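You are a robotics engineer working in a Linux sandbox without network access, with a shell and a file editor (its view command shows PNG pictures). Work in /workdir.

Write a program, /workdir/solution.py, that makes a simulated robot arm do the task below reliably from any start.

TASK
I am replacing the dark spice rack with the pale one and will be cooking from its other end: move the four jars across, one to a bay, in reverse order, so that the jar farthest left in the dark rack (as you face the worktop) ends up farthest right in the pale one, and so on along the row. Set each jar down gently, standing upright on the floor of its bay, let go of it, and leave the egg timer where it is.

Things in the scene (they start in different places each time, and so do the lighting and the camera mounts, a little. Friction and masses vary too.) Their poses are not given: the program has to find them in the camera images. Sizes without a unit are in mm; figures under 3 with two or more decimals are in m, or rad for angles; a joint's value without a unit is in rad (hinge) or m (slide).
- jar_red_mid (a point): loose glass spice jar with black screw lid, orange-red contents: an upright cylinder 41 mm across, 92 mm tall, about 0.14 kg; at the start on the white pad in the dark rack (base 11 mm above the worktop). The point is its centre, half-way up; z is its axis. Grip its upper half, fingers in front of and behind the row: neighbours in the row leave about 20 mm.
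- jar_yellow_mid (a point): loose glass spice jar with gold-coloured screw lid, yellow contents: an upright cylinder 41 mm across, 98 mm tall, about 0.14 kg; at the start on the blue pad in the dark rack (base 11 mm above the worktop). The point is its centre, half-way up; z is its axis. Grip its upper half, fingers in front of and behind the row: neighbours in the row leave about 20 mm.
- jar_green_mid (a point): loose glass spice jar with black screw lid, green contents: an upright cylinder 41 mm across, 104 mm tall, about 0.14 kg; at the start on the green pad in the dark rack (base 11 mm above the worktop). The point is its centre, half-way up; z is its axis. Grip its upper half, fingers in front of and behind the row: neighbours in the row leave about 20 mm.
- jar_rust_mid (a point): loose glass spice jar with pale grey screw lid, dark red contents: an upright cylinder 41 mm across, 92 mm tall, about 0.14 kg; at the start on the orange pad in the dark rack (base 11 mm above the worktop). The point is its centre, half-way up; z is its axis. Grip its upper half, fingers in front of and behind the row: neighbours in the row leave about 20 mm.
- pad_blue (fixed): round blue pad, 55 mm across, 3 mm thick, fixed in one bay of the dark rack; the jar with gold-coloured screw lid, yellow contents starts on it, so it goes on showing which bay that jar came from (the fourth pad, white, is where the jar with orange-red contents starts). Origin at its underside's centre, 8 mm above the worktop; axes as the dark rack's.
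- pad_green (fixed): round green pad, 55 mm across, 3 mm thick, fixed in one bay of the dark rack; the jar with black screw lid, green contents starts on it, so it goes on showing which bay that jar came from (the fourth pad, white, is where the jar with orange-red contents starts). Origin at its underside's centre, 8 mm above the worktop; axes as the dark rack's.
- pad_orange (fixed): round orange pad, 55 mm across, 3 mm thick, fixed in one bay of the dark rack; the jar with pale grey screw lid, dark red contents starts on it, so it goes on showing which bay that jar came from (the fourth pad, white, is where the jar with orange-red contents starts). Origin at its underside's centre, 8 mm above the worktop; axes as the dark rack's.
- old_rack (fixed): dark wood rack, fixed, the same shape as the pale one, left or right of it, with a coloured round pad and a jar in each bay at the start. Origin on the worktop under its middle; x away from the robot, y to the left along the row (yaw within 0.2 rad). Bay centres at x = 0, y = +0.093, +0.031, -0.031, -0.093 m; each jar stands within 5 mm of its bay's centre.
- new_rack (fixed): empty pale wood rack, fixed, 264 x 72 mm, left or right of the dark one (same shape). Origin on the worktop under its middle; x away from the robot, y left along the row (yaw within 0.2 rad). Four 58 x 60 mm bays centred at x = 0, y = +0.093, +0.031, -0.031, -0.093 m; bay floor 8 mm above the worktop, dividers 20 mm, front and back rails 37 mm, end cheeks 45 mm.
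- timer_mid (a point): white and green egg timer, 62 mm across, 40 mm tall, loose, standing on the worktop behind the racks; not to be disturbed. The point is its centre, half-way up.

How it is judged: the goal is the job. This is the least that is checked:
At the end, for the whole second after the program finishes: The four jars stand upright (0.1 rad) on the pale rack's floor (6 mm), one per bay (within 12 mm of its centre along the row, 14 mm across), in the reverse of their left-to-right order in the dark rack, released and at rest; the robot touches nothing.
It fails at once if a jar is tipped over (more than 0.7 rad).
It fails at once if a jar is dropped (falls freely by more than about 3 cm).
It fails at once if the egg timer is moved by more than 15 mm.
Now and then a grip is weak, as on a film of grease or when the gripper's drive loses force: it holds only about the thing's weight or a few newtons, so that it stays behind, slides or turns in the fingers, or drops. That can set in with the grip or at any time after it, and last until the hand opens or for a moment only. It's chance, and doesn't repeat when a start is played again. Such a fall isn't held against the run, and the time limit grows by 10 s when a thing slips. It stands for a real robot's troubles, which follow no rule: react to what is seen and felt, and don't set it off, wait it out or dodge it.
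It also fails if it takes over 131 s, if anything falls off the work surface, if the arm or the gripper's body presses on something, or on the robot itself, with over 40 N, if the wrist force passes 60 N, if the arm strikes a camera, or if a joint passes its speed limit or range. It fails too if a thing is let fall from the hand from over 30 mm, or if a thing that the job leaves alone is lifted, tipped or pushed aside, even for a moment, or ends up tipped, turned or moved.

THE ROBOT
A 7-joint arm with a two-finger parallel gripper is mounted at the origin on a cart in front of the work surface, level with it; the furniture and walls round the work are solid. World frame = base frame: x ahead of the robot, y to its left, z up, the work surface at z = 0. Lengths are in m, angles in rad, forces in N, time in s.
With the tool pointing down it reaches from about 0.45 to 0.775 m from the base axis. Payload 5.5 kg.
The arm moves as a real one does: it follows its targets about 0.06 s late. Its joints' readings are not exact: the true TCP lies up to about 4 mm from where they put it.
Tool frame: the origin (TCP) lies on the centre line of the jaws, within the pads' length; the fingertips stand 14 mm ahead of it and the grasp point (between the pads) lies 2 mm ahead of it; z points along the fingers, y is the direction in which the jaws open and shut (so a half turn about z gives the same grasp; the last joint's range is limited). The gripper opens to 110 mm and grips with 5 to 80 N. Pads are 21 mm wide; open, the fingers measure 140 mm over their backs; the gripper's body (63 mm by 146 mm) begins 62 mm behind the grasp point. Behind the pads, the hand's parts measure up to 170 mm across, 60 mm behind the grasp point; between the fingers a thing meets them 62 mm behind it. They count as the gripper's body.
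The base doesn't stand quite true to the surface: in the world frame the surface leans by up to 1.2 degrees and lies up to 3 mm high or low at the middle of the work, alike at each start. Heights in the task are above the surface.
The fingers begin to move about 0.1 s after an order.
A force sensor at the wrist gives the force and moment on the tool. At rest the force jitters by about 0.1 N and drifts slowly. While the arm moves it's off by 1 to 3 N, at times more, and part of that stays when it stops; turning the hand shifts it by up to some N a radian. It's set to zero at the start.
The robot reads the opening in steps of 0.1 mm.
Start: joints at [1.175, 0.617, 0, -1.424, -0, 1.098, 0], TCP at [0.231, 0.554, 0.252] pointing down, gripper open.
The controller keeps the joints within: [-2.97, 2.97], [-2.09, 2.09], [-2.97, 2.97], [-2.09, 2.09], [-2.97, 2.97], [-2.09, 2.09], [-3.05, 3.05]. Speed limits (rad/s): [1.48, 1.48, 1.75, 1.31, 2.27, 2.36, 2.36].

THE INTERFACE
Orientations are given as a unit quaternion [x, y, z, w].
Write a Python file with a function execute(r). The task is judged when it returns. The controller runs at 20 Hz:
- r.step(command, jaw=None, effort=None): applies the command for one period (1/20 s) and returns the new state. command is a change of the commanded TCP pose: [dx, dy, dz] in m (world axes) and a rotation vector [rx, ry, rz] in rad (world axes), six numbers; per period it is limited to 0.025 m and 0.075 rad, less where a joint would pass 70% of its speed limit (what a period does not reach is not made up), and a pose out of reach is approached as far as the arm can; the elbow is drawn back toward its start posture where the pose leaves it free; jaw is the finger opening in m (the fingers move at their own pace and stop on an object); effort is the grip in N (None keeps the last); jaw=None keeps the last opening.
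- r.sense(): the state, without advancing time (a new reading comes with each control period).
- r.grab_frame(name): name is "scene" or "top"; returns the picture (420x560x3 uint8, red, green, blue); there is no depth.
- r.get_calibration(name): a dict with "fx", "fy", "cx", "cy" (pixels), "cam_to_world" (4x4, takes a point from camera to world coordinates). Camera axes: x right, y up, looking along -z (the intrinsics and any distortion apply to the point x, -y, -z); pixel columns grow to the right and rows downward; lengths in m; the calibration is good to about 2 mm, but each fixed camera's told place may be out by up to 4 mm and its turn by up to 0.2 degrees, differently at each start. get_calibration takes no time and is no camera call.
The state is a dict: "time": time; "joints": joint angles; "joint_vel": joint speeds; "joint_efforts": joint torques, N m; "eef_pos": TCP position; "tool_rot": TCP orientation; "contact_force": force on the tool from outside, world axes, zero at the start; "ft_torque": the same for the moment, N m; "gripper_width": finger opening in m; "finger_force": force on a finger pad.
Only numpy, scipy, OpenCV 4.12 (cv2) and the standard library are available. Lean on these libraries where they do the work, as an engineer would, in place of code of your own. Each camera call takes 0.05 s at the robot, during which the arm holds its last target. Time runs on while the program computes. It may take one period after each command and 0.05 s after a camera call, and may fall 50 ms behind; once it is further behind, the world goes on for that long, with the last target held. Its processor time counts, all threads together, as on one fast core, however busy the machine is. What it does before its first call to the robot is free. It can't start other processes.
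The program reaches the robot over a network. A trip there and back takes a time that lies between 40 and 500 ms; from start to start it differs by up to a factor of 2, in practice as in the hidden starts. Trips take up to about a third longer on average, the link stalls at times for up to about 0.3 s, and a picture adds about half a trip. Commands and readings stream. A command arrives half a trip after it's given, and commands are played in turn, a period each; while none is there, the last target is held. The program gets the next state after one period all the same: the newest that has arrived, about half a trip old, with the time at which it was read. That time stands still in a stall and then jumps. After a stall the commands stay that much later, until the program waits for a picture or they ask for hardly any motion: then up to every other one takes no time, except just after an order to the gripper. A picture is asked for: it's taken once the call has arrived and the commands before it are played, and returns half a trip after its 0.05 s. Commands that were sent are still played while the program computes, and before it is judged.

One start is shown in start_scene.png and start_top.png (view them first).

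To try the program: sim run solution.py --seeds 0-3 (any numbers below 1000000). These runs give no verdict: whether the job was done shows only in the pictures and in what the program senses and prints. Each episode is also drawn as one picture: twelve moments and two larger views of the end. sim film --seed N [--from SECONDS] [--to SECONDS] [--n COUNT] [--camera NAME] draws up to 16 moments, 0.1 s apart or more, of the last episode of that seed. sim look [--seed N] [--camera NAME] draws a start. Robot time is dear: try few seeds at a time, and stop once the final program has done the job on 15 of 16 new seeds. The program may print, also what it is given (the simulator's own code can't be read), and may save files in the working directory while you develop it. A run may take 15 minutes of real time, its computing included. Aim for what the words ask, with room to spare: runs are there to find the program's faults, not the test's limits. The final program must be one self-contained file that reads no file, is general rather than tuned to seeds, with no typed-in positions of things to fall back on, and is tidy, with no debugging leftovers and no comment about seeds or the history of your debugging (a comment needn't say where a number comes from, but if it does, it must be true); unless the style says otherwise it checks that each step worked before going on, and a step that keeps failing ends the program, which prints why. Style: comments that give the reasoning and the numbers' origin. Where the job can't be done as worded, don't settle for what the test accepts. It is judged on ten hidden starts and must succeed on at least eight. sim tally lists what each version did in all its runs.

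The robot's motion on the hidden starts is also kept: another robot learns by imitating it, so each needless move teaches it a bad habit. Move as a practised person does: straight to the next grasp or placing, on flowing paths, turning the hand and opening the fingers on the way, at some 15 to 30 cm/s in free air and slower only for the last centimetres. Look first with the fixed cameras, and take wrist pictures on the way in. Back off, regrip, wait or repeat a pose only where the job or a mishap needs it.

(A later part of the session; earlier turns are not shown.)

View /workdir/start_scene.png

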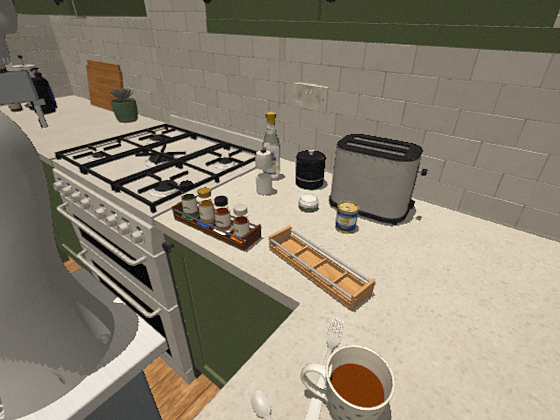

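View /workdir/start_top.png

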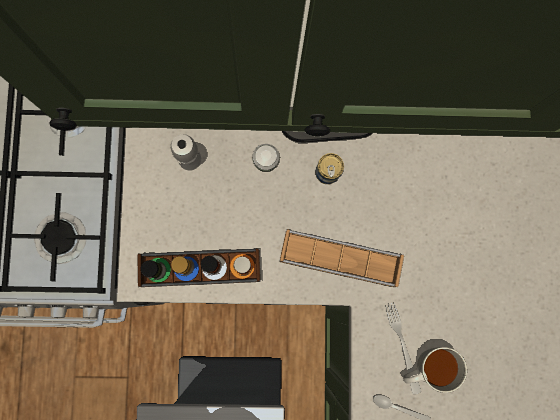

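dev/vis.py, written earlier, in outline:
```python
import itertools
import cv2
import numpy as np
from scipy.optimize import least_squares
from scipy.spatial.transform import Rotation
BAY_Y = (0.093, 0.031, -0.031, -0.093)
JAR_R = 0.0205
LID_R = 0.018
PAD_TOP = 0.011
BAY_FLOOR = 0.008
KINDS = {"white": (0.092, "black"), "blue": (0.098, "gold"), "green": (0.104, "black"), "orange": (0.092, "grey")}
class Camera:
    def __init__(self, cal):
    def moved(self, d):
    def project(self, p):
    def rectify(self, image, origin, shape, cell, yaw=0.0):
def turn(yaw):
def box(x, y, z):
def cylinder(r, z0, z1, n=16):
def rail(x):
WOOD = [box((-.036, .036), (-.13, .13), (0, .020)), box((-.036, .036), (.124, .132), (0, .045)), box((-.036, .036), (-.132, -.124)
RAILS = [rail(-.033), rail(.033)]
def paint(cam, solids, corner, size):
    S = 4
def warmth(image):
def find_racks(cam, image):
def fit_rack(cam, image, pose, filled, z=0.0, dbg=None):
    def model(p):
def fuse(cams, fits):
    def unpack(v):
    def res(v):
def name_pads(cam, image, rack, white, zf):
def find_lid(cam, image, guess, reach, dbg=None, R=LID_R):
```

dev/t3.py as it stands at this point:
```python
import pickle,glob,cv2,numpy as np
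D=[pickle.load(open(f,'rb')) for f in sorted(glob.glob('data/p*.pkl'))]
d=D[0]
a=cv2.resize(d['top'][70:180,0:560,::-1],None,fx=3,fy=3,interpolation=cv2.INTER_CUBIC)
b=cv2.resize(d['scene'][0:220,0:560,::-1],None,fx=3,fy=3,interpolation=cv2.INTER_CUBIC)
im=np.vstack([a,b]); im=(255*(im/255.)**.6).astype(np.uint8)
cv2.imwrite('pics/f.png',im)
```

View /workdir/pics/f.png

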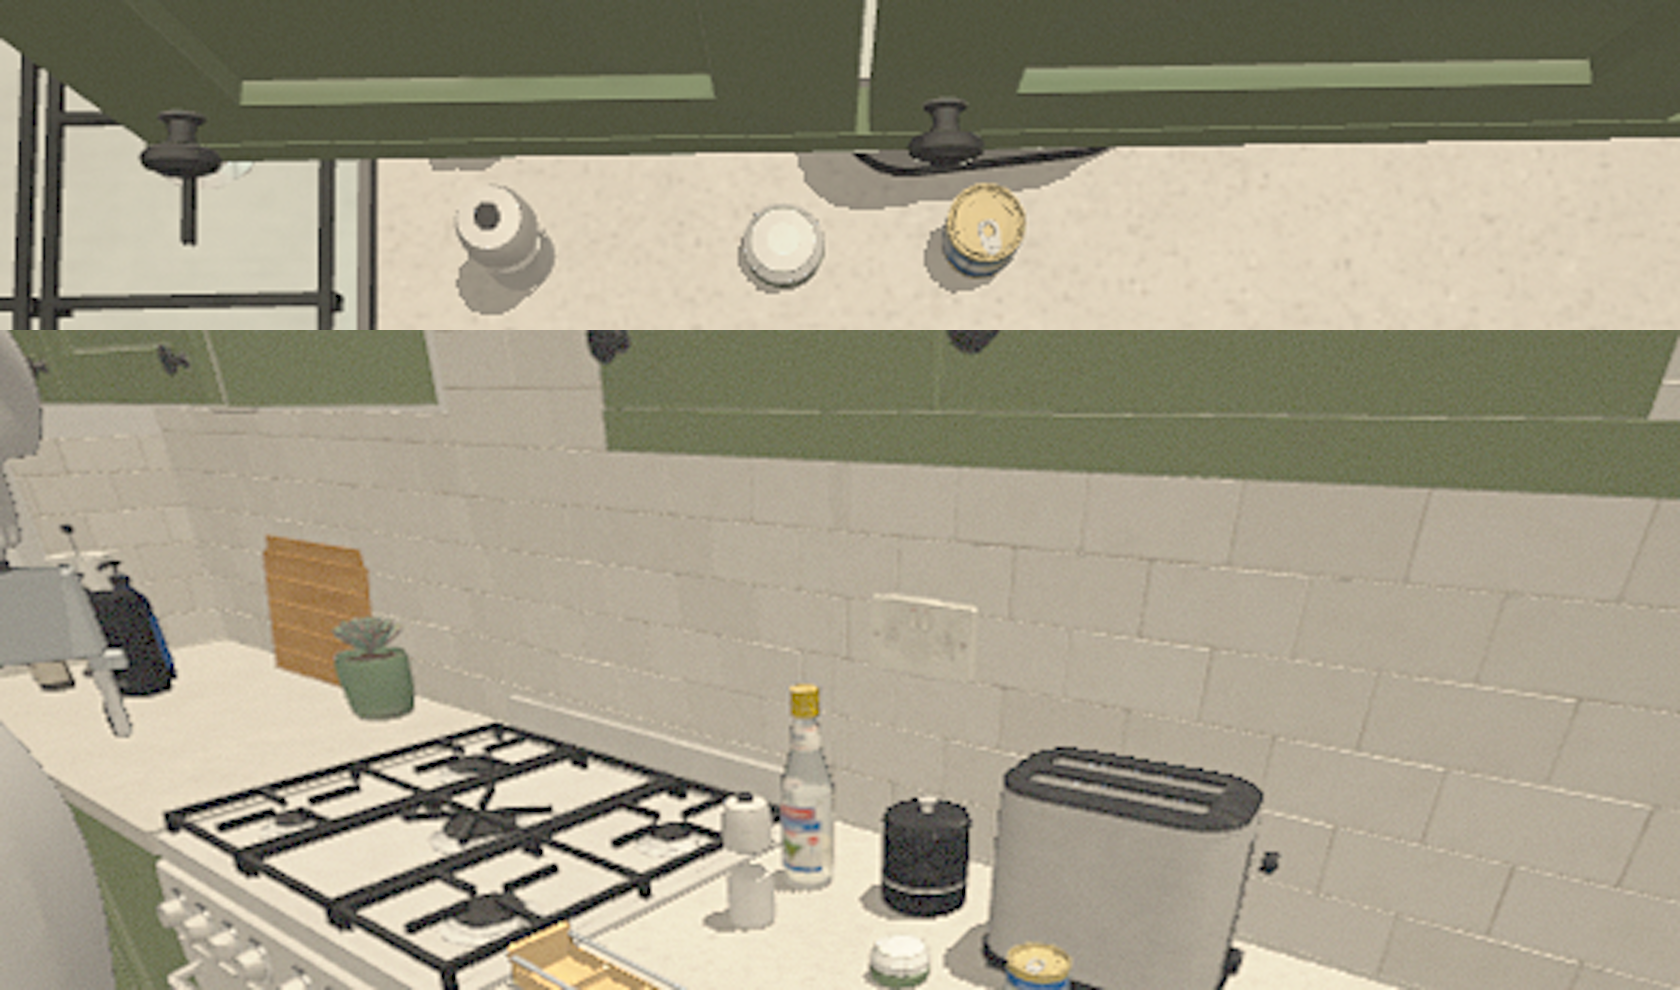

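```bash
cd /workdir; cat > dev/t3.py <<'E'
import pickle,glob,cv2,numpy as np
np.set_printoptions(precision=3,suppress=True)
D=[pickle.load(open(f,'rb')) for f in sorted(glob.glob('data/p*.pkl'))]
d=D[0]
def ray(c,u,v):
    T=c['cam_to_world']; return T[:3,3],T[:3,:3]@np.array([(u-c['cx'])/c['fx'],-(v-c['cy'])/c['fy'],-1])
def tri(t,s):
    o,a=ray(d['top_cal'],t[0]/3,t[1]/3+70);p,b=ray(d['scene_cal'],s[0]/3,(s[1]-330)/3)
    k=np.linalg.lstsq(np.c_[a,-b],p-o,rcond=None)[0]; return o+a*k[0],p+b*k[1]
print('knob',tri((946,150),(965,335)));print('knobL',tri((180,162),(602,345)))
print('door bottom',tri((863,132),(938,412)));print('valance',tri((863,150),(938,465)));print('mill',tri((487,215),(745,796)))
E
python3 dev/t3.py
```

```text
knob (array([ 0.618, -0.184,  0.533]), array([ 0.619, -0.186,  0.533]))
knobL (array([0.618, 0.17 , 0.543]), array([0.623, 0.166, 0.542]))
door bottom (array([ 0.639, -0.146,  0.49 ]), array([ 0.643, -0.152,  0.491]))
valance (array([ 0.639, -0.146,  0.458]), array([ 0.643, -0.153,  0.459]))
mill (array([0.68 , 0.106, 0.147]), array([0.685, 0.101, 0.147]))
```

```bash
cd /workdir; cat > dev/a_head.py <<'E'
"""Move four spice jars from the dark rack to the pale one, in reverse order.

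Both fixed cameras are fitted to a model of the racks, which also gives the lean of the
worktop. Everything after that is in the worktop's frame (z = 0 on its surface), in m, rad, N.
"""
import itertools
from dataclasses import dataclass

import cv2
import numpy as np
from scipy.ndimage import uniform_filter1d
from scipy.optimize import least_squares, linear_sum_assignment
from scipy.spatial.transform import Rotation

# Sizes from the task.
PERIOD = 0.05
BAY_Y = (0.093, 0.031, -0.031, -0.093)
BAY_FLOOR, PAD_TOP = 0.008, 0.011
JAR_RADIUS = 0.0205
JAR_HEIGHT = {"red": 0.092, "yellow": 0.098, "green": 0.104, "rust": 0.092}
# Measured in the top camera's pictures.
LID_RADIUS = 0.019

UP = np.array([0.0, 0.0, 1.0])


class Failure(Exception):
    """A step could not be done; the message says why."""


E
cat > dev/b_vis.py <<'E'
# ---------------------------------------------------------------- geometry and cameras

def turn(yaw):
    c, s = np.cos(yaw), np.sin(yaw)
    return np.array([[c, -s, 0], [s, c, 0], [0, 0, 1]])


def unit(v):
    return v / np.linalg.norm(v, axis=-1, keepdims=True)


def on_rack(rack, points):
    """Points given in the frame of a rack (x, y, yaw), in the worktop's frame."""
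    return np.asarray(points) @ turn(rack[2]).T + [rack[0], rack[1], 0]


def box(xs, ys, zs):
    return np.array(list(itertools.product(xs, ys, zs)), float)


def cylinder(radius, low, high):
    angles = np.linspace(0, 2 * np.pi, 16, endpoint=False)
    return np.array([(radius * np.cos(a), radius * np.sin(a), z) for z in (low, high) for a in angles])


# A rack's outline: wooden tray and end cheeks, and two metal rails that hide some of the wood.
RACK_WOOD = [box((-0.036, 0.036), ys, (0, top)) for ys, top in
             (((-0.13, 0.13), 0.020), ((0.124, 0.132), 0.045), ((-0.132, -0.124), 0.045))]
RACK_RAILS = [cylinder(0.003, -0.124, 0.124)[:, [0, 2, 1]] + [x, 0, 0.034] for x in (-0.033, 0.033)]


@dataclass
class Camera:
    focal: np.ndarray
    centre: np.ndarray
    rot: np.ndarray
    pos: np.ndarray

    @classmethod
    def from_calibration(cls, cal):
        pose = np.asarray(cal["cam_to_world"], float)
        return cls(np.array([cal["fx"], -cal["fy"]]), np.array([cal["cx"], cal["cy"]]),
                   pose[:3, :3], pose[:3, 3])

    def corrected(self, error, lean, origin):
        """This camera less its error (shift, turn), in the frame of a worktop at (lean, origin)."""
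        rot = Rotation.from_rotvec(error[3:]).as_matrix() @ self.rot
        return Camera(self.focal, self.centre, lean.T @ rot, lean.T @ (self.pos + error[:3] - origin))

    def project(self, points):
        local = (points - self.pos) @ self.rot
        return self.centre + self.focal * local[..., :2] / -local[..., 2:]

    def plan_view(self, image, middle, half_cells, cell):
        """The picture resampled on a level grid round a point; also returns the grid's points."""
        i, j = np.mgrid[-half_cells[0]:half_cells[0] + 1, -half_cells[1]:half_cells[1] + 1]
        points = middle + cell * np.stack([i, j, 0 * i], -1)
        pixels = self.project(points).astype(np.float32)
        view = cv2.remap(image, pixels, None, cv2.INTER_LINEAR, borderMode=cv2.BORDER_REPLICATE)
        return view.astype(np.float32), points

    def paint(self, solids, corner, size):
        """Anti-aliased picture of convex solids (corner points, 0 or 1), within a window."""
        canvas = np.zeros((4 * size[1], 4 * size[0]), np.uint8)
        for points, value in solids:
            pixels = 4 * (self.project(points) - corner + 0.5) - 0.5
            hull = cv2.convexHull(np.round(16 * pixels).astype(np.int32))
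            cv2.fillConvexPoly(canvas, hull, 255 * value, shift=4)
        return cv2.resize(canvas, tuple(size), interpolation=cv2.INTER_AREA) / np.float32(255)


# ---------------------------------------------------------------- finding the racks

def warmth(image):
    """log(red / blue): high on wood, and nearly the same in light and in shadow."""
    image = image.astype(np.float32) + 8  # keeps noise in black parts from counting
    return np.log(image[..., 0] / image[..., 2])


def search_racks(camera, image):
    """Rough poses of the dark and the pale rack, and the worktop's colour.

    A rack is a rectangle of wood with bare worktop all round; the search covers the arm's reach.
    """
    cell = 0.006
    view, points = camera.plan_view(image, np.array([0.55, 0.0, 0.03]), (40, 100), cell)
    light = view.mean(-1)
    white = np.median(view[light > np.percentile(light, 70)], 0)
    light /= white.mean()
    warm = np.clip((warmth(view) - warmth(white)) / 0.3, 0, 1)
    lit = np.clip((light - 0.3) / 0.15, 0, 1)
    woods = [(0.3 + 0.7 * warm) * np.clip((0.6 - light) / 0.2, 0, 1), warm * lit]
    yaws = np.linspace(-0.21, 0.21, 8)
    grid = cell * np.moveaxis(np.mgrid[-14:15, -28:29], 0, -1)
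    scores = []
    for yaw in yaws:
        x, y = np.moveaxis(np.abs(grid @ turn(yaw)[:2, :2]), -1, 0)
        inside = (x < 0.034) & (y < 0.132)
        border = (x < 0.052) & (y < 0.150) & ((x > 0.038) | (y > 0.136))
        bare = cv2.filter2D((1 - warm) * lit, -1, border / border.sum())
        scores.append([bare * cv2.filter2D(wood, -1, inside / inside.sum()) for wood in woods])
    racks = []
    for score in np.swapaxes(scores, 0, 1):
        k, i, j = np.unravel_index(score.argmax(), score.shape)
        racks.append([*points[i, j, :2], yaws[k]])
    return np.array(racks), white


def fit_rack(camera, image, rack, filled, blurs):
    """Fit a rack's outline to one picture (Gauss-Newton); returns the pose and the correlation."""
    surround = on_rack(rack, box((-0.052, 0.052), (-0.146, 0.146), (0, 0.05)))
    pixels = camera.project(surround)
    corner = np.floor(pixels.min(0)).astype(int)
    size = np.ceil(pixels.max(0)).astype(int) - corner
    jars = [on_rack(rack, cylinder(0.027, PAD_TOP, 0.118) + [0, y, 0]) for y in BAY_Y if filled]
    used = camera.paint([(surround, 1)] + [(jar, 0) for jar in jars], corner, size) > 0.9

    def model(pose):
        return camera.paint([(on_rack(pose, part), 1) for part in RACK_WOOD]
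                            + [(on_rack(pose, part), 0) for part in RACK_RAILS], corner, size)

    def soften(picture, blur):
        return cv2.GaussianBlur(picture * used, (0, 0), blur)[used]

    seen = warmth(cv2.getRectSubPix(image, tuple(size), tuple(corner + (size - 1) / 2)))
    bare, wood = (np.median(seen[used & (model(rack) == value)]) for value in (0, 1))
    seen = np.clip(((seen - bare) / max(wood - bare, 0.1) - 0.1) / 0.7, 0, 1)
    steps = np.diag([0.0008, 0.0008, 0.006])  # about a third of a pixel each
    for blur in blurs:
        slopes = np.stack([soften(model(rack + s) - model(rack - s), blur) / 2 for s in steps], 1)
        rack = rack + steps @ np.linalg.lstsq(slopes, soften(seen - model(rack), blur), rcond=None)[0]
    return rack, np.corrcoef(model(rack)[used], seen[used])[0, 1]


def reconcile(told, used, fits):
    """Find the camera errors and the worktop's lean that make both views of both racks agree.

    fits[camera][rack] were made with the cameras `used`; `told` are the given calibrations.
    Returns the racks, the corrected cameras and the worktop's (lean, origin) in the world.
    """
    marks = [[0, 0.08, 0.02], [0, -0.08, 0.02]]

    def sight(camera, racks):
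        return np.ravel([camera.project(on_rack(rack, marks)) for rack in racks])

    seen = [sight(camera, racks) for camera, racks in zip(used, fits)]
    middle = np.mean(fits[0], 0) * [1, 1, 0]
    # About half the task's bounds: 4 mm and 0.2 degrees a camera, 1.2 degrees and 3 mm the worktop.
    spread = np.array(2 * ([0.002] * 3 + [0.0016] * 3) + [0.012, 0.012, 0.002])

    def unpack(values):
        errors = values[6:] * spread
        lean = Rotation.from_rotvec([errors[12], errors[13], 0]).as_matrix()
        origin = middle - lean @ middle + errors[14] * UP
        cameras = [c.corrected(e, lean, origin) for c, e in zip(told, errors[:12].reshape(2, 6))]
        return values[:6].reshape(2, 3), cameras, (lean, origin)

    def residuals(values):
        racks, cameras, _ = unpack(values)
        misses = [(sight(c, racks) - s) / 0.25 for c, s in zip(cameras, seen)]  # in quarter pixels
        return np.concatenate([values[6:], *misses])

    return unpack(least_squares(residuals, np.r_[np.ravel(fits[0]), np.zeros(15)], method="lm").x)


# ---------------------------------------------------------------- finding the jars

def name_jars(camera, image, rack, white):
    """Which jar is in each bay of the dark rack, told by the colour of the pad under it."""
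    shares = []
    for y in BAY_Y:
        pad = on_rack(rack, [0, y, PAD_TOP])
        view, points = camera.plan_view(image, pad, (14, 14), 0.002)
        radius = np.linalg.norm(points - pad, axis=-1)
        red, green, blue = (view[(radius > 0.021) & (radius < 0.027)] / white).T
        shares.append(np.mean([  # white, blue, green, orange: the order of JAR_HEIGHT
            (np.minimum(red, blue) > 0.7 * np.maximum(red, blue)) & (red > 0.45),
            blue > 1.5 * red + 0.1,
            (green > 1.3 * red + 0.08) & (green > 1.15 * blue),
            (red > 0.5) & (red > 2 * blue) & (red > 1.25 * green)], 1))
    return [list(JAR_HEIGHT)[k] for k in linear_sum_assignment(shares, maximize=True)[1]]


def find_lid(camera, image, guess, reach):
    """Centre of a lid within reach of a guess at its height, and how much of its rim shows (0-1).

    The rim is a circle of colour steps. Steps are taken in log colour, so shadow doesn't weaken
    them, and are capped, so that one strong edge nearby can't outweigh the whole circle.
    """
    cell = 0.0007
    margin, span = int(LID_RADIUS / cell) + 6, int(reach / cell)
    view, points = camera.plan_view(image, guess, (margin + span,) * 2, cell)
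    view = np.log(view + 10)

    def ring(radius, angle):
        i, j = np.round(margin + radius / cell * np.array([np.cos(angle), np.sin(angle)])).astype(int)
        return view[i:i + 2 * span + 1, j:j + 2 * span + 1]

    def step(a, b):
        return np.minimum(np.linalg.norm(a - b, axis=-1) / 0.35, 1)

    score = 0
    angles = np.linspace(0, 2 * np.pi, 40, endpoint=False)
    for angle in angles:
        deep, inner, outer = (ring(LID_RADIUS + d, angle) for d in (-0.006, -0.002, 0.002))
        score = score + (step(inner, outer) - step(deep, inner)) / len(angles)
    score = cv2.GaussianBlur(score, (0, 0), 1)
    i, j = np.unravel_index(score.argmax(), score.shape)
    return points[margin + i, margin + j], score[i, j]


@dataclass
class Jar:
    name: str
    base: np.ndarray  # centre of its underside
    goal: np.ndarray  # where that belongs

    @property
    def height(self):
        return JAR_HEIGHT[self.name]


@dataclass
class Scene:
    top: Camera
    side: Camera
    worktop: tuple
    dark: np.ndarray
    pale: np.ndarray
    jars: list


def survey(r):
    """Look once with both cameras and work out where everything is."""
    images = [r.grab_frame(name) for name in ("top", "scene")]
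    cameras = told = [Camera.from_calibration(r.get_calibration(name)) for name in ("top", "scene")]
    racks, white = search_racks(cameras[0], images[0])
    # The second pass repeats the fit with the racks standing on the lean found in the first.
    for blurs in ((2, 2, 1.2, 1), (0.7, 0.7)):
        fits = []
        for camera, image in zip(cameras, images):
            racks, matches = zip(*[fit_rack(camera, image, rack, filled, blurs)
                                   for rack, filled in zip(racks, (True, False))])
            if not min(matches) > 0.55:
                raise Failure("the racks could not be made out in both pictures")
            fits.append(racks)
        racks, cameras, worktop = reconcile(told, cameras, fits)
    dark, pale = racks
    jars = []
    for y, name in zip(BAY_Y, name_jars(cameras[0], images[0], dark, white)):
        height = JAR_HEIGHT[name] * UP
        lid, rim = find_lid(cameras[0], images[0], on_rack(dark, [0, y, PAD_TOP]) + height, 0.009)
        if rim < 0.25:
            raise Failure(f"the {name} jar's lid could not be made out")
        jars.append(Jar(name, lid - height, on_rack(pale, [0, -y, BAY_FLOOR])))
    return Scene(*cameras, worktop, dark, pale, jars)


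E
cat > dev/t4.py <<'E'
import sys,time,pickle,glob
exec(open('dev/a_head.py').read()+open('dev/b_vis.py').read())
np.set_printoptions(precision=1,suppress=True,linewidth=200)
class R:
    def __init__(s,d): s.d=d
    def grab_frame(s,n): return s.d[n]
    def get_calibration(s,n): return s.d[n+'_cal']
D=[pickle.load(open(f,'rb')) for f in sorted(glob.glob('data/p*.pkl'))]
fl=find_lid; Q=[]
def find_lid(*a):
    p,q=fl(*a); Q.append(q); return p,q
fr=fit_rack; M=[]
def fit_rack(*a):
    p,q=fr(*a); M.append(q); return p,q
P=[];O=[];ims=[]
for i,d in enumerate(D):
    t=time.process_time(); S=survey(R(d)); t=time.process_time()-t
    l=Rotation.from_matrix(S.worktop[0]).as_rotvec()*1000; P.append(l)
    o=np.array([(j.base-on_rack(S.dark,[0,y,PAD_TOP]))[:2]@turn(S.dark[2])[:2,:2] for j,y in zip(S.jars,BAY_Y)])*1000; O+=list(o)
    print(i,round(t,2),l,[j.name for j in S.jars],o.ravel(),np.array(Q[-4:])*100,np.array(M[-8:])*100)
    for j in S.jars:
        v,_=S.top.plan_view(d['top'],j.base+j.height*UP,(80,80),.00035); v=v.astype(np.uint8)[...,::-1].copy(); cv2.circle(v,(80,80),int(LID_RADIUS/.00035),(0,0,255)); ims.append(v)
print(np.mean(P,0),np.std(P,0),np.mean(O,0),np.std(O,0))
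cv2.imwrite('pics/f.png',np.vstack([np.hstack(ims[i:i+8]) for i in range(0,64,8)]))
E
python3 dev/t4.py
```

View /workdir/pics/f.png

```text
0 0.56 [8.8 0.7 0. ] ['yellow', 'red', 'rust', 'green'] [-3.9 -2.1  5.1 -3.1 -0.7  0.1  1.4  7.6] [32.9 27.7 30.7 28.7] [91.8 98.5 83.2 94.5 93.7 98.5 84.  94.3]
1 0.32 [21.5  5.5  0. ] ['red', 'green', 'yellow', 'rust'] [ 6.9  1.4 -1.5 -6.7  1.9 -6.   3.3 -5.8] [28.9 34.  37.  33.7] [90.1 98.6 84.8 92.1 94.2 98.5 83.8 93.3]
2 0.32 [21.1  9.3  0. ] ['green', 'red', 'rust', 'yellow'] [ 4.   1.4 -0.1 -3.6  2.4 -6.  -7.3  0.9] [29.2 26.2 33.1 31.6] [94.  98.1 85.  92.1 93.7 98.3 86.5 93.5]
3 0.31 [ 2.7 -0.   0. ] ['red', 'rust', 'yellow', 'green'] [ 4.3  2.   4.2  0.6 -2.1  0.8 -1.3  4.2] [26.7 32.3 30.  31.6] [89.5 98.9 84.8 93.6 95.4 98.9 84.8 92.7]
Traceback (most recent call last):
  File "/workdir/dev/t4.py", line 17, in <module>
    t=time.process_time(); S=survey(R(d)); t=time.process_time()-t
                             ~~~~~~^^^^^^
  File "<string>", line 275, in survey
Failure: the racks could not be made out in both pictures
```

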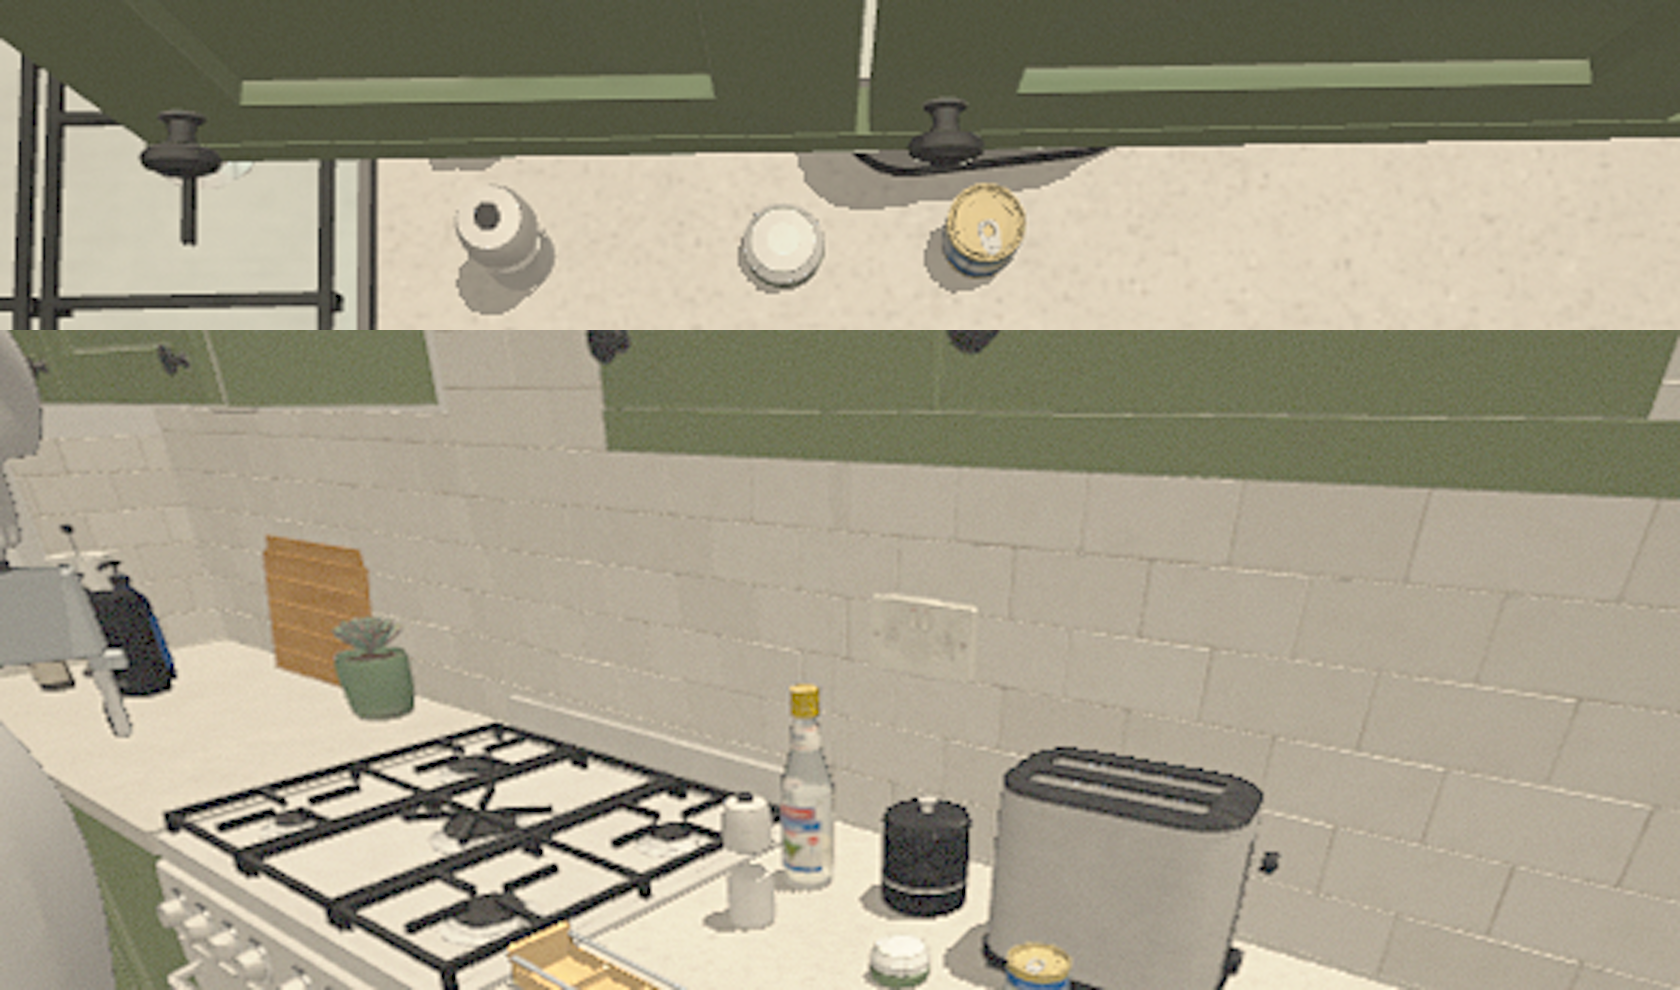

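```bash
cd /workdir; python3 - <<'E'
s=open('dev/b_vis.py').read()
old=s[s.index("    seen = warmth(cv2.getRectSubPix"):s.index("    return rack, np.corrcoef")]
new='''    # Red in excess of the worktop's hue mixes linearly at an edge, so edges are not displaced.
    # Divided by its level on the wood nearby, it is the share of each pixel that is wood.
    red, _, blue = cv2.split(cv2.getRectSubPix(image, tuple(size), tuple(corner + (size - 1) / 2)))
    bare = used & (model(rack) == 0)
    excess = red - np.median(red[bare] / (blue[bare] + 0.1)) * blue
    steps = np.diag([0.0008, 0.0008, 0.006])  # about a third of a pixel each
    for blur in blurs:
        drawn = model(rack)
        core = cv2.erode(drawn, np.ones((2, 2))) ** 4 * (excess > 12) + 1e-6
        level = soften(excess * core, 1.5 * blur + 0.5) / soften(core, 1.5 * blur + 0.5)
        seen = np.zeros_like(drawn)
        seen[used] = np.clip(excess[used] / np.maximum(level, 25), 0, 1)
        slopes = [soften(model(rack + s) - model(rack - s), blur) / 2 for s in steps]
        # Two spare terms soak up an outline that is too faint or too fat.
        slopes += [soften(drawn, blur), soften(cv2.morphologyEx(drawn, cv2.MORPH_GRADIENT, None), blur)]
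        rack = rack + steps @ np.linalg.lstsq(np.transpose(slopes), soften(seen - drawn, blur))[0][:3]
'''
s=s.replace(old,new).replace("cv2.erode(drawn, np.ones((2, 2))) ** 4","(drawn > 0.99)")
open('dev/b_vis.py','w').write(s)
E
cat > dev/t5.py <<'E'
exec(open('dev/t4.py').read().split("P=[];O")[0])
for i,d in enumerate(D):
    c=Camera.from_calibration(d['top_cal']); print(i,search_racks(c,d['top'])[0].ravel()*1000)
from vis import survey as sv
SS=[sv(d['top_cal'],d['top'],d['scene_cal'],d['scene']) for d in D[:8]]
for LID_RADIUS in (.0165,.017,.0175,.018,.0185,.019):
    q=[[fl(Camera.from_calibration(d['top_cal']),d['top'],j[2],.006)[1] for j in sorted(S['jars'],key=lambda j:j[0])] for d,S in zip(D,SS)]
    print(LID_RADIUS*1000,np.mean(q,0)*100,np.min(q,0)*100)
E
python3 dev/t5.py
```

```text
0 [ 454. -282.  150.  460.   72.  -30.]
1 [ 478.   42. -210.  484. -264.   90.]
2 [ 454.   42. -150.  472. -270. -210.]
3 [ 448. -294.   30.  442.   36. -150.]
4 [ 790.   54.  -30.  466. -288. -150.]
5 [ 790. -600.  -30.  478.   60. -210.]
6 [ 466.   42.  -30.  484. -282.  -90.]
7 [790.  60. -30. 472.  60. 150.]
8 [ 790. -600.  -30.  478. -288.  -90.]
9 [ 478. -264.   90.  484.   42.  150.]
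10 [ 490.   42. -150.  466. -300.  150.]
11 [ 442.   48. -210.  442. -264. -150.]
12 [ 454. -294. -150.  454.   66. -150.]
13 [ 448. -264.  -90.  484.   66. -210.]
14 [ 472. -276.  150.  478.   48.   90.]
15 [ 790. -600.  -30.  466. -300.  -90.]
16.5 [84.8 71.9 85.6 69.2] [82.4 63.4 83.9 58.4]
17.0 [77.6 67.3 78.2 64.3] [72.4 59.9 76.5 53.6]
17.5 [56.4 53.7 55.4 50.5] [46.9 40.7 52.2 40.1]
18.0 [42.9 44.4 43.2 41.6] [36.5 35.3 41.2 32.6]
18.5 [33.8 36.1 35.6 33.9] [29.3 30.5 33.9 29. ]
19.0 [32.5 32.1 31.6 30.7] [30.6 27.3 25.8 26.3]
```

```bash
cd /workdir; python3 - <<'E'
s=open('dev/b_vis.py').read()
old=s[s.index("        x, y = np.moveaxis(np.abs(grid"):s.index("    racks = []\n")]
new='''        x, y = np.moveaxis(grid @ turn(yaw)[:2, :2], -1, 0)
        inside = (abs(x) < 0.034) & (abs(y) < 0.132)
        borders = [(abs(x - side) < 0.007) & (abs(y) < 0.132) for side in (-0.046, 0.046)]
        borders.append((abs(x) < 0.034) & (abs(abs(y) - 0.143) < 0.007))
        bare = np.prod([average((1 - warm) * lit, border) for border in borders], 0) ** 0.5
        scores.append([bare * average(wood, inside) for wood in woods])
'''
s=s.replace(old,new)
s=s.replace('''def search_racks(''','''def average(picture, region):
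    """Mean of a picture over a region (a mask) centred on each of its pixels in turn."""
    return np.abs(cv2.filter2D(picture, -1, region / region.sum(), borderType=cv2.BORDER_CONSTANT))


def search_racks(''').replace("(-0.006, -0.002, 0.002)","(-0.006, -0.0025, 0.002)")
open('dev/b_vis.py','w').write(s)
E
sed -i 's/LID_RADIUS = 0.019/LID_RADIUS = 0.017/' dev/a_head.py
sed -i 's/for LID_RADIUS in (.*/for LID_RADIUS in (.015,.0155,.016,.0165,.017,.0175,.018):/' dev/t5.py; python3 dev/t5.py | tail -7; python3 dev/t4.py
```

View /workdir/pics/f.png

```text
15.0 [85.7 65.1 87.9 67.4] [83.3 51.6 86.5 51.5]
15.5 [90.5 72.1 91.3 73.3] [89.8 58.4 90.7 60.2]
16.0 [90.9 74.9 91.8 74.8] [90.2 62.1 91.3 67.5]
16.5 [89.1 75.2 89.9 73.7] [88.1 65.  88.9 64.8]
17.0 [85.  72.9 85.8 70.7] [82.6 65.9 84.  60.1]
17.5 [77.6 68.1 78.  65.2] [72.3 59.9 76.3 54.4]
18.0 [56.2 53.7 55.  50.4] [47.  40.6 51.7 39.8]
0 0.54 [13.9 -0.8  0. ] ['yellow', 'red', 'rust', 'green'] [ 0.8 -3.7  1.3 -0.9  0.1 -3.6  1.6  4.7] [85.6 69.5 86.3 72. ] [91.8 97.4 79.8 95.1 93.8 97.7 86.6 93.6]
1 0.44 [16.6  3.7  0. ] ['red', 'green', 'yellow', 'rust'] [ 4.9  3.8  0.5 -2.7  1.8 -1.8  4.7 -1.9] [78.4 73.1 85.4 87.1] [89.9 97.7 77.  92.2 94.4 97.8 76.6 93.1]
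2 0.44 [15.1  4.5  0. ] ['green', 'red', 'rust', 'yellow'] [ 1.  -2.  -0.1  0.7  3.1 -1.6 -3.3  3. ] [78.2 74.8 85.2 83.3] [89.1 97.1 84.5 92.1 92.8 97.4 87.4 92.7]
3 0.44 [6.9 1.1 0. ] ['red', 'rust', 'yellow', 'green'] [ 0.1  3.5  2.7 -2.9 -0.8 -4.2 -2.8  1.5] [63.4 84.2 84.8 77.2] [88.9 97.8 81.9 91.5 95.4 97.9 85.4 91.6]
4 0.45 [7.6 0.9 0. ] ['rust', 'green', 'yellow', 'red'] [ 0.6 -3.4 -1.3  3.3  1.3  0.9  0.7  4.4] [84.2 75.8 84.3 69.8] [75.6 95.9 86.4 92.2 78.9 95.6 85.7 92.1]
5 0.44 [13.2 -1.   0. ] ['green', 'rust', 'yellow', 'red'] [-3.1 -5.2 -3.4 -1.7  2.1 -8.3 -2.8  0.5] [68.4 87.6 81.5 72.7] [85.9 96.8 81.7 92.1 83.2 96.4 84.1 91.3]
6 0.44 [10.4  2.   0. ] ['red', 'yellow', 'rust', 'green'] [-4.3  1.9  1.6 -3.4  4.3 -2.6  0.1 -1.4] [76.9 87.3 87.9 66. ] [81.4 95.  87.7 93.8 82.  91.8 85.9 94.2]
7 0.46 [18.5 -2.3  0. ] ['yellow', 'rust', 'red', 'green'] [ 0.3 -2.8  3.9 -3.1  0.2  4.3  2.4 -2.6] [84.7 85.9 59.5 74.3] [90.7 96.7 80.4 91.  90.9 96.4 86.9 90.6]
8 0.46 [11.2  0.8  0. ] ['red', 'yellow', 'green', 'rust'] [-0.7  0.1  1.2 -1.5 -4.3 -0.2  3.9 -3.3] [74.5 84.2 76.9 87. ] [86.6 95.8 86.7 92.4 84.8 95.9 85.6 92. ]
9 0.44 [13.7 -3.   0. ] ['red', 'green', 'rust', 'yellow'] [ 2.9  0.4 -2.6 -4.6 -3.2 -3.2 -0.6  0.8] [64.7 75.7 87.6 84.8] [82.9 93.3 72.9 86.1 83.5 95.  76.4 86.5]
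10 0.45 [19.  -1.3  0. ] ['rust', 'yellow', 'red', 'green'] [-0.8  0.6 -3.2 -2.6 -1.5  0.5 -2.3 -3.9] [86.9 81.4 66.8 72.7] [89.9 97.2 90.1 92.  93.1 97.6 85.5 92.6]
11 0.45 [12.5  2.4  0. ] ['rust', 'red', 'green', 'yellow'] [ 4.4 -4.1 -2.5  1.7 -0.4 -5.1 -0.  -3.6] [82.8 70.  72.5 81.9] [93.5 97.8 88.9 92.  93.6 97.8 86.7 92.8]
12 0.45 [8.7 1.  0. ] ['red', 'yellow', 'green', 'rust'] [ 4.4 -1.5  2.6  1.8  2.8 -5.3  1.6 -1.2] [71.8 81.9 69.6 84.1] [86.7 96.7 81.8 91.8 87.  96.2 84.5 91.7]
13 0.44 [11.8 -0.6  0. ] ['red', 'yellow', 'green', 'rust'] [-5.8  2.2 -2.9  0.4  0.3 -3.5 -4.   4.5] [79.4 85.1 70.7 86.8] [89.4 97.7 83.  93.  94.2 97.9 86.8 92.7]
14 0.44 [11.6 -1.2  0. ] ['red', 'green', 'yellow', 'rust'] [ 3.8 -2.7 -1.6  3.8  2.9  5.2  2.5 -2.5] [73.6 73.5 83.5 85.5] [92.2 97.3 82.5 92.7 93.3 97.5 84.9 91.9]
15 0.44 [20.   1.7  0. ] ['green', 'red', 'rust', 'yellow'] [-2.8 -4.1  0.8 -4.1 -0.4 -1.5  2.4 -5.2] [59.9 77.8 86.8 86.6] [83.7 92.7 87.9 91.4 84.6 92.2 85.2 92.8]
[13.2  0.5  0. ] [3.8 2.  0. ] [ 0.2 -1.1] [2.6 3. ]
```

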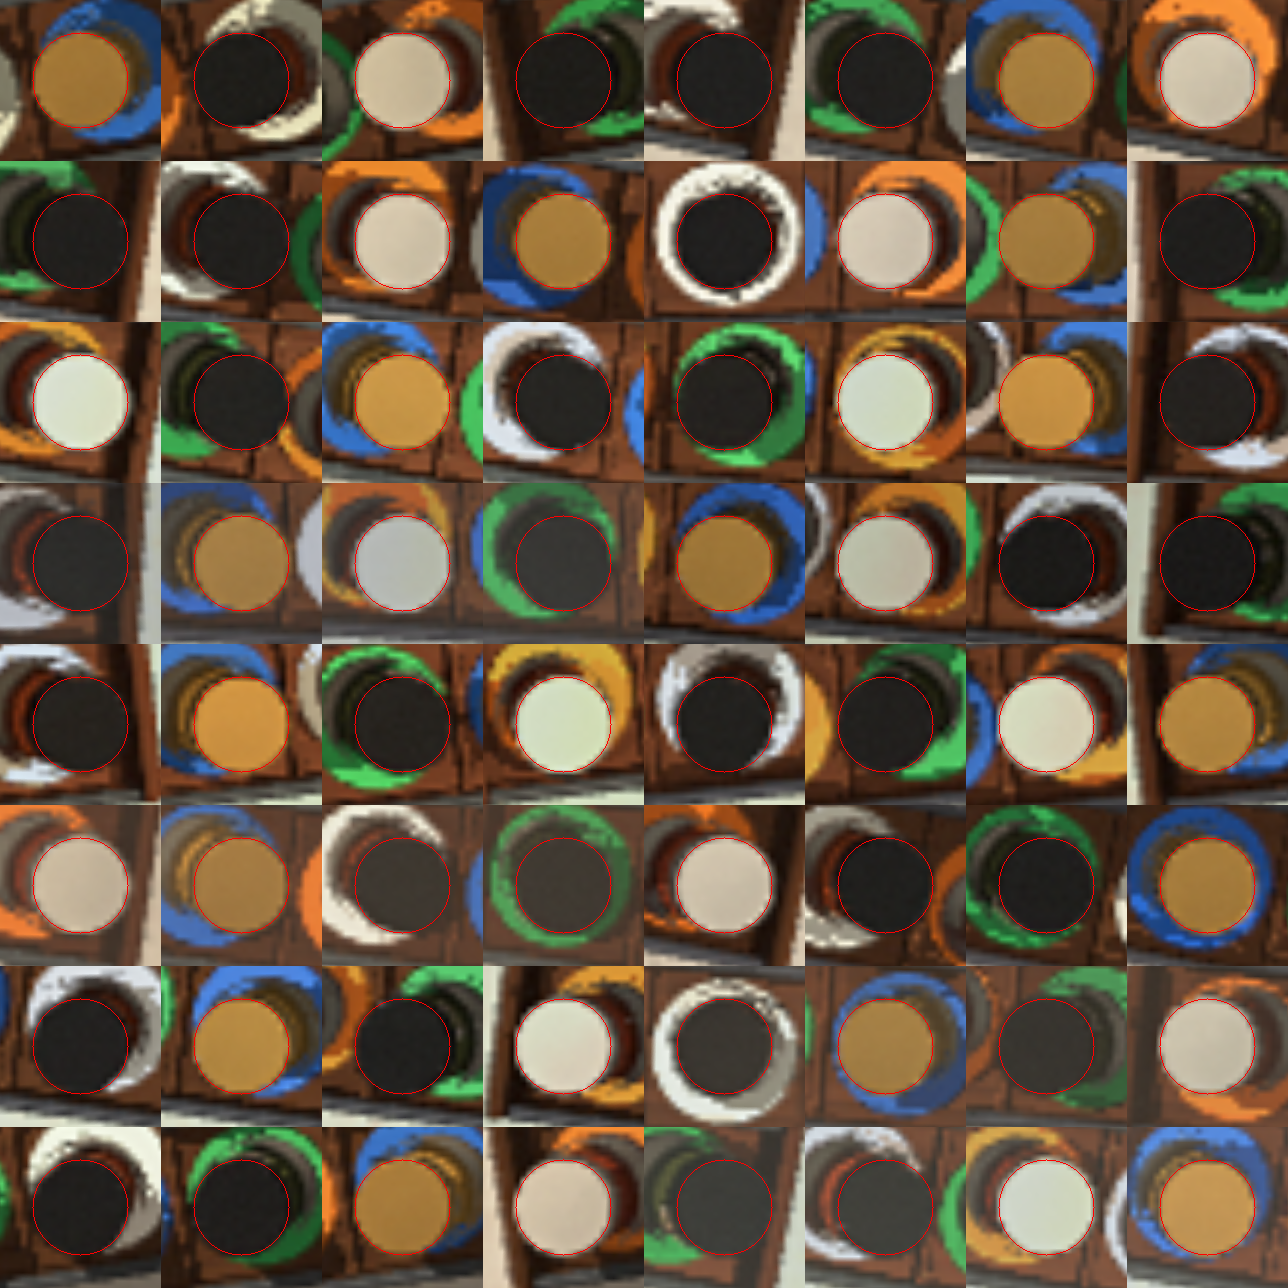

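```bash
cd /workdir; sed -i 's/LID_RADIUS = 0.017/LID_RADIUS = 0.0165/' dev/a_head.py; cat > dev/t6.py <<'E'
src=open('dev/a_head.py').read()+open('dev/b_vis.py').read()
src=src.replace("    return rack, np.corrcoef","    m=model(rack); DBG.append(np.dstack([m*used,seen,m*used]))\n    return rack, np.corrcoef")
DBG=[]
import pickle,glob
exec(src)
class R:
    def __init__(s,d): s.d=d
    def grab_frame(s,n): return s.d[n]
    def get_calibration(s,n): return s.d[n+'_cal']
D=[pickle.load(open(f,'rb')) for f in sorted(glob.glob('data/p*.pkl'))]
T=[]
for i in (4,5,6,9,15):
    survey(R(D[i])); T+=[cv2.copyMakeBorder(x,0,115-x.shape[0],0,160-x.shape[1],0) for x in DBG[-4:]]
cv2.imwrite('pics/f.png',cv2.resize((np.vstack([np.hstack(T[i:i+4]) for i in range(0,20,4)])*255).astype(np.uint8),None,fx=3,fy=3,interpolation=0))
E
python3 dev/t6.py
```

View /workdir/pics/f.png

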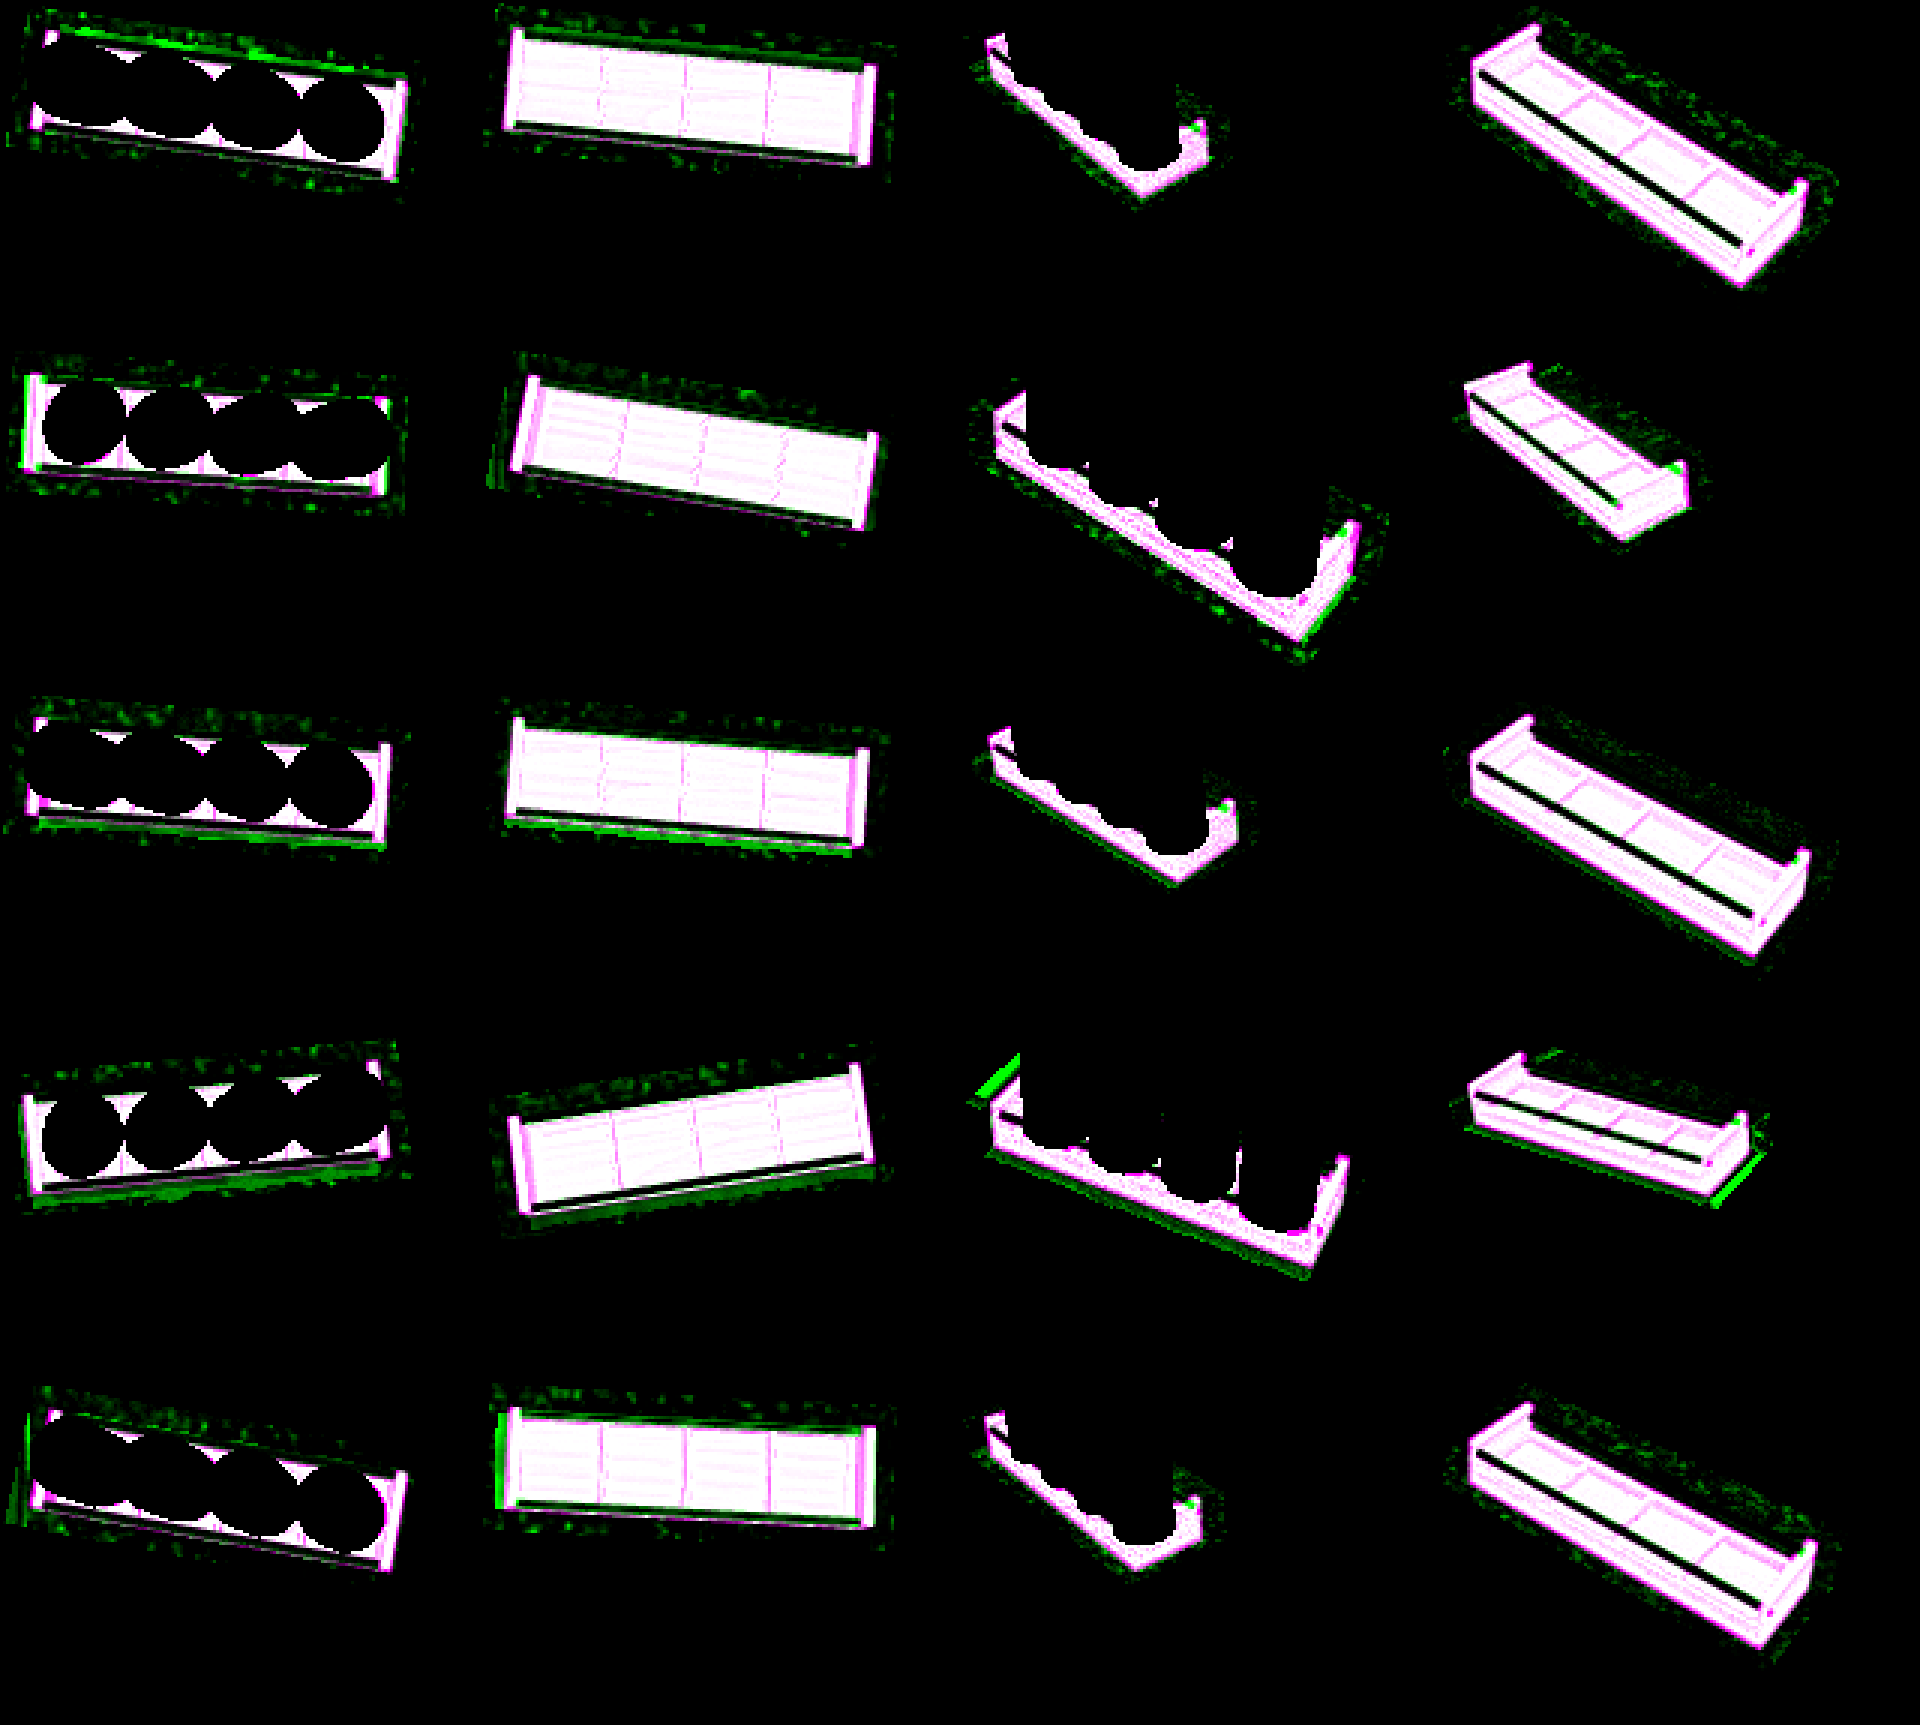

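```bash
cd /workdir; python3 - <<'E'
s=open('dev/b_vis.py').read()
old=s[s.index("    # Red in excess"):s.index("        slopes = [soften")]
new='''    seen = warmth(cv2.getRectSubPix(image, tuple(size), tuple(corner + (size - 1) / 2)))
    bare, wood = (np.median(seen[used & (model(rack) == value)]) for value in (0, 1))
    seen = np.clip(((seen - bare) / max(wood - bare, 0.1) - LO) / WD, 0, 1)
    steps = np.diag([0.0008, 0.0008, 0.006])  # about a third of a pixel each
    for blur in blurs:
        drawn = model(rack)
'''
s=s.replace(old,new)
open('dev/b_vis.py','w').write(s)
E
cat > dev/t7.py <<'E'
exec(open('dev/t4.py').read().split("P=[];O")[0])
for LO,WD in ((.1,.7),(.15,.45),(.15,.3),(.2,.4)):
  P=[];O=[];M.clear();side=[]
  for i,d in enumerate(D):
    S=survey(R(d)); P.append(Rotation.from_matrix(S.worktop[0]).as_rotvec()*1000);side.append(S.dark[1]>S.pale[1])
    O+=list(np.array([(j.base-on_rack(S.dark,[0,y,PAD_TOP]))[:2]@turn(S.dark[2])[:2,:2] for j,y in zip(S.jars,BAY_Y)])*1000)
  P=np.array(P);side=np.array(side)
  print(LO,WD,P[side].mean(0),P[~side].mean(0),P.std(0),np.mean(O,0),np.std(O,0),np.min(O,0),np.max(O,0),np.reshape(M,(-1,8)).min(0)*100)
E
python3 dev/t7.py
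```

```text
0.1 0.7 [16.3  3.   0. ] [10.6 -0.5  0. ] [4.7 2.4 0. ] [ 0.1 -1.1] [2.5 3. ] [-5.8 -5.4] [4.8 5.2] [89.2 96.2 74.  89.9 90.9 96.3 80.6 90.2]
0.15 0.45 [16.1  2.9  0. ] [10.5 -0.4  0. ] [4.6 2.2 0. ] [ 0.1 -1.1] [2.6 3. ] [-5.8 -5.4] [4.8 5.2] [89.4 95.6 73.5 89.8 91.5 95.7 80.5 90.1]
0.15 0.3 [15.8  2.8  0. ] [10.8 -0.5  0. ] [4.7 2.2 0. ] [ 0.  -1.1] [2.6 3. ] [-5.8 -6.2] [4.8 5.2] [86.7 93.1 74.4 89.7 89.8 93.  81.1 90. ]
0.2 0.4 [16.4  2.9  0. ] [10.6 -0.4  0. ] [4.7 2.3 0. ] [ 0.1 -1.1] [2.6 3. ] [-5.8 -5.4] [4.8 5.2] [88.9 96.  72.9 89.4 91.2 96.1 79.3 89.8]
```

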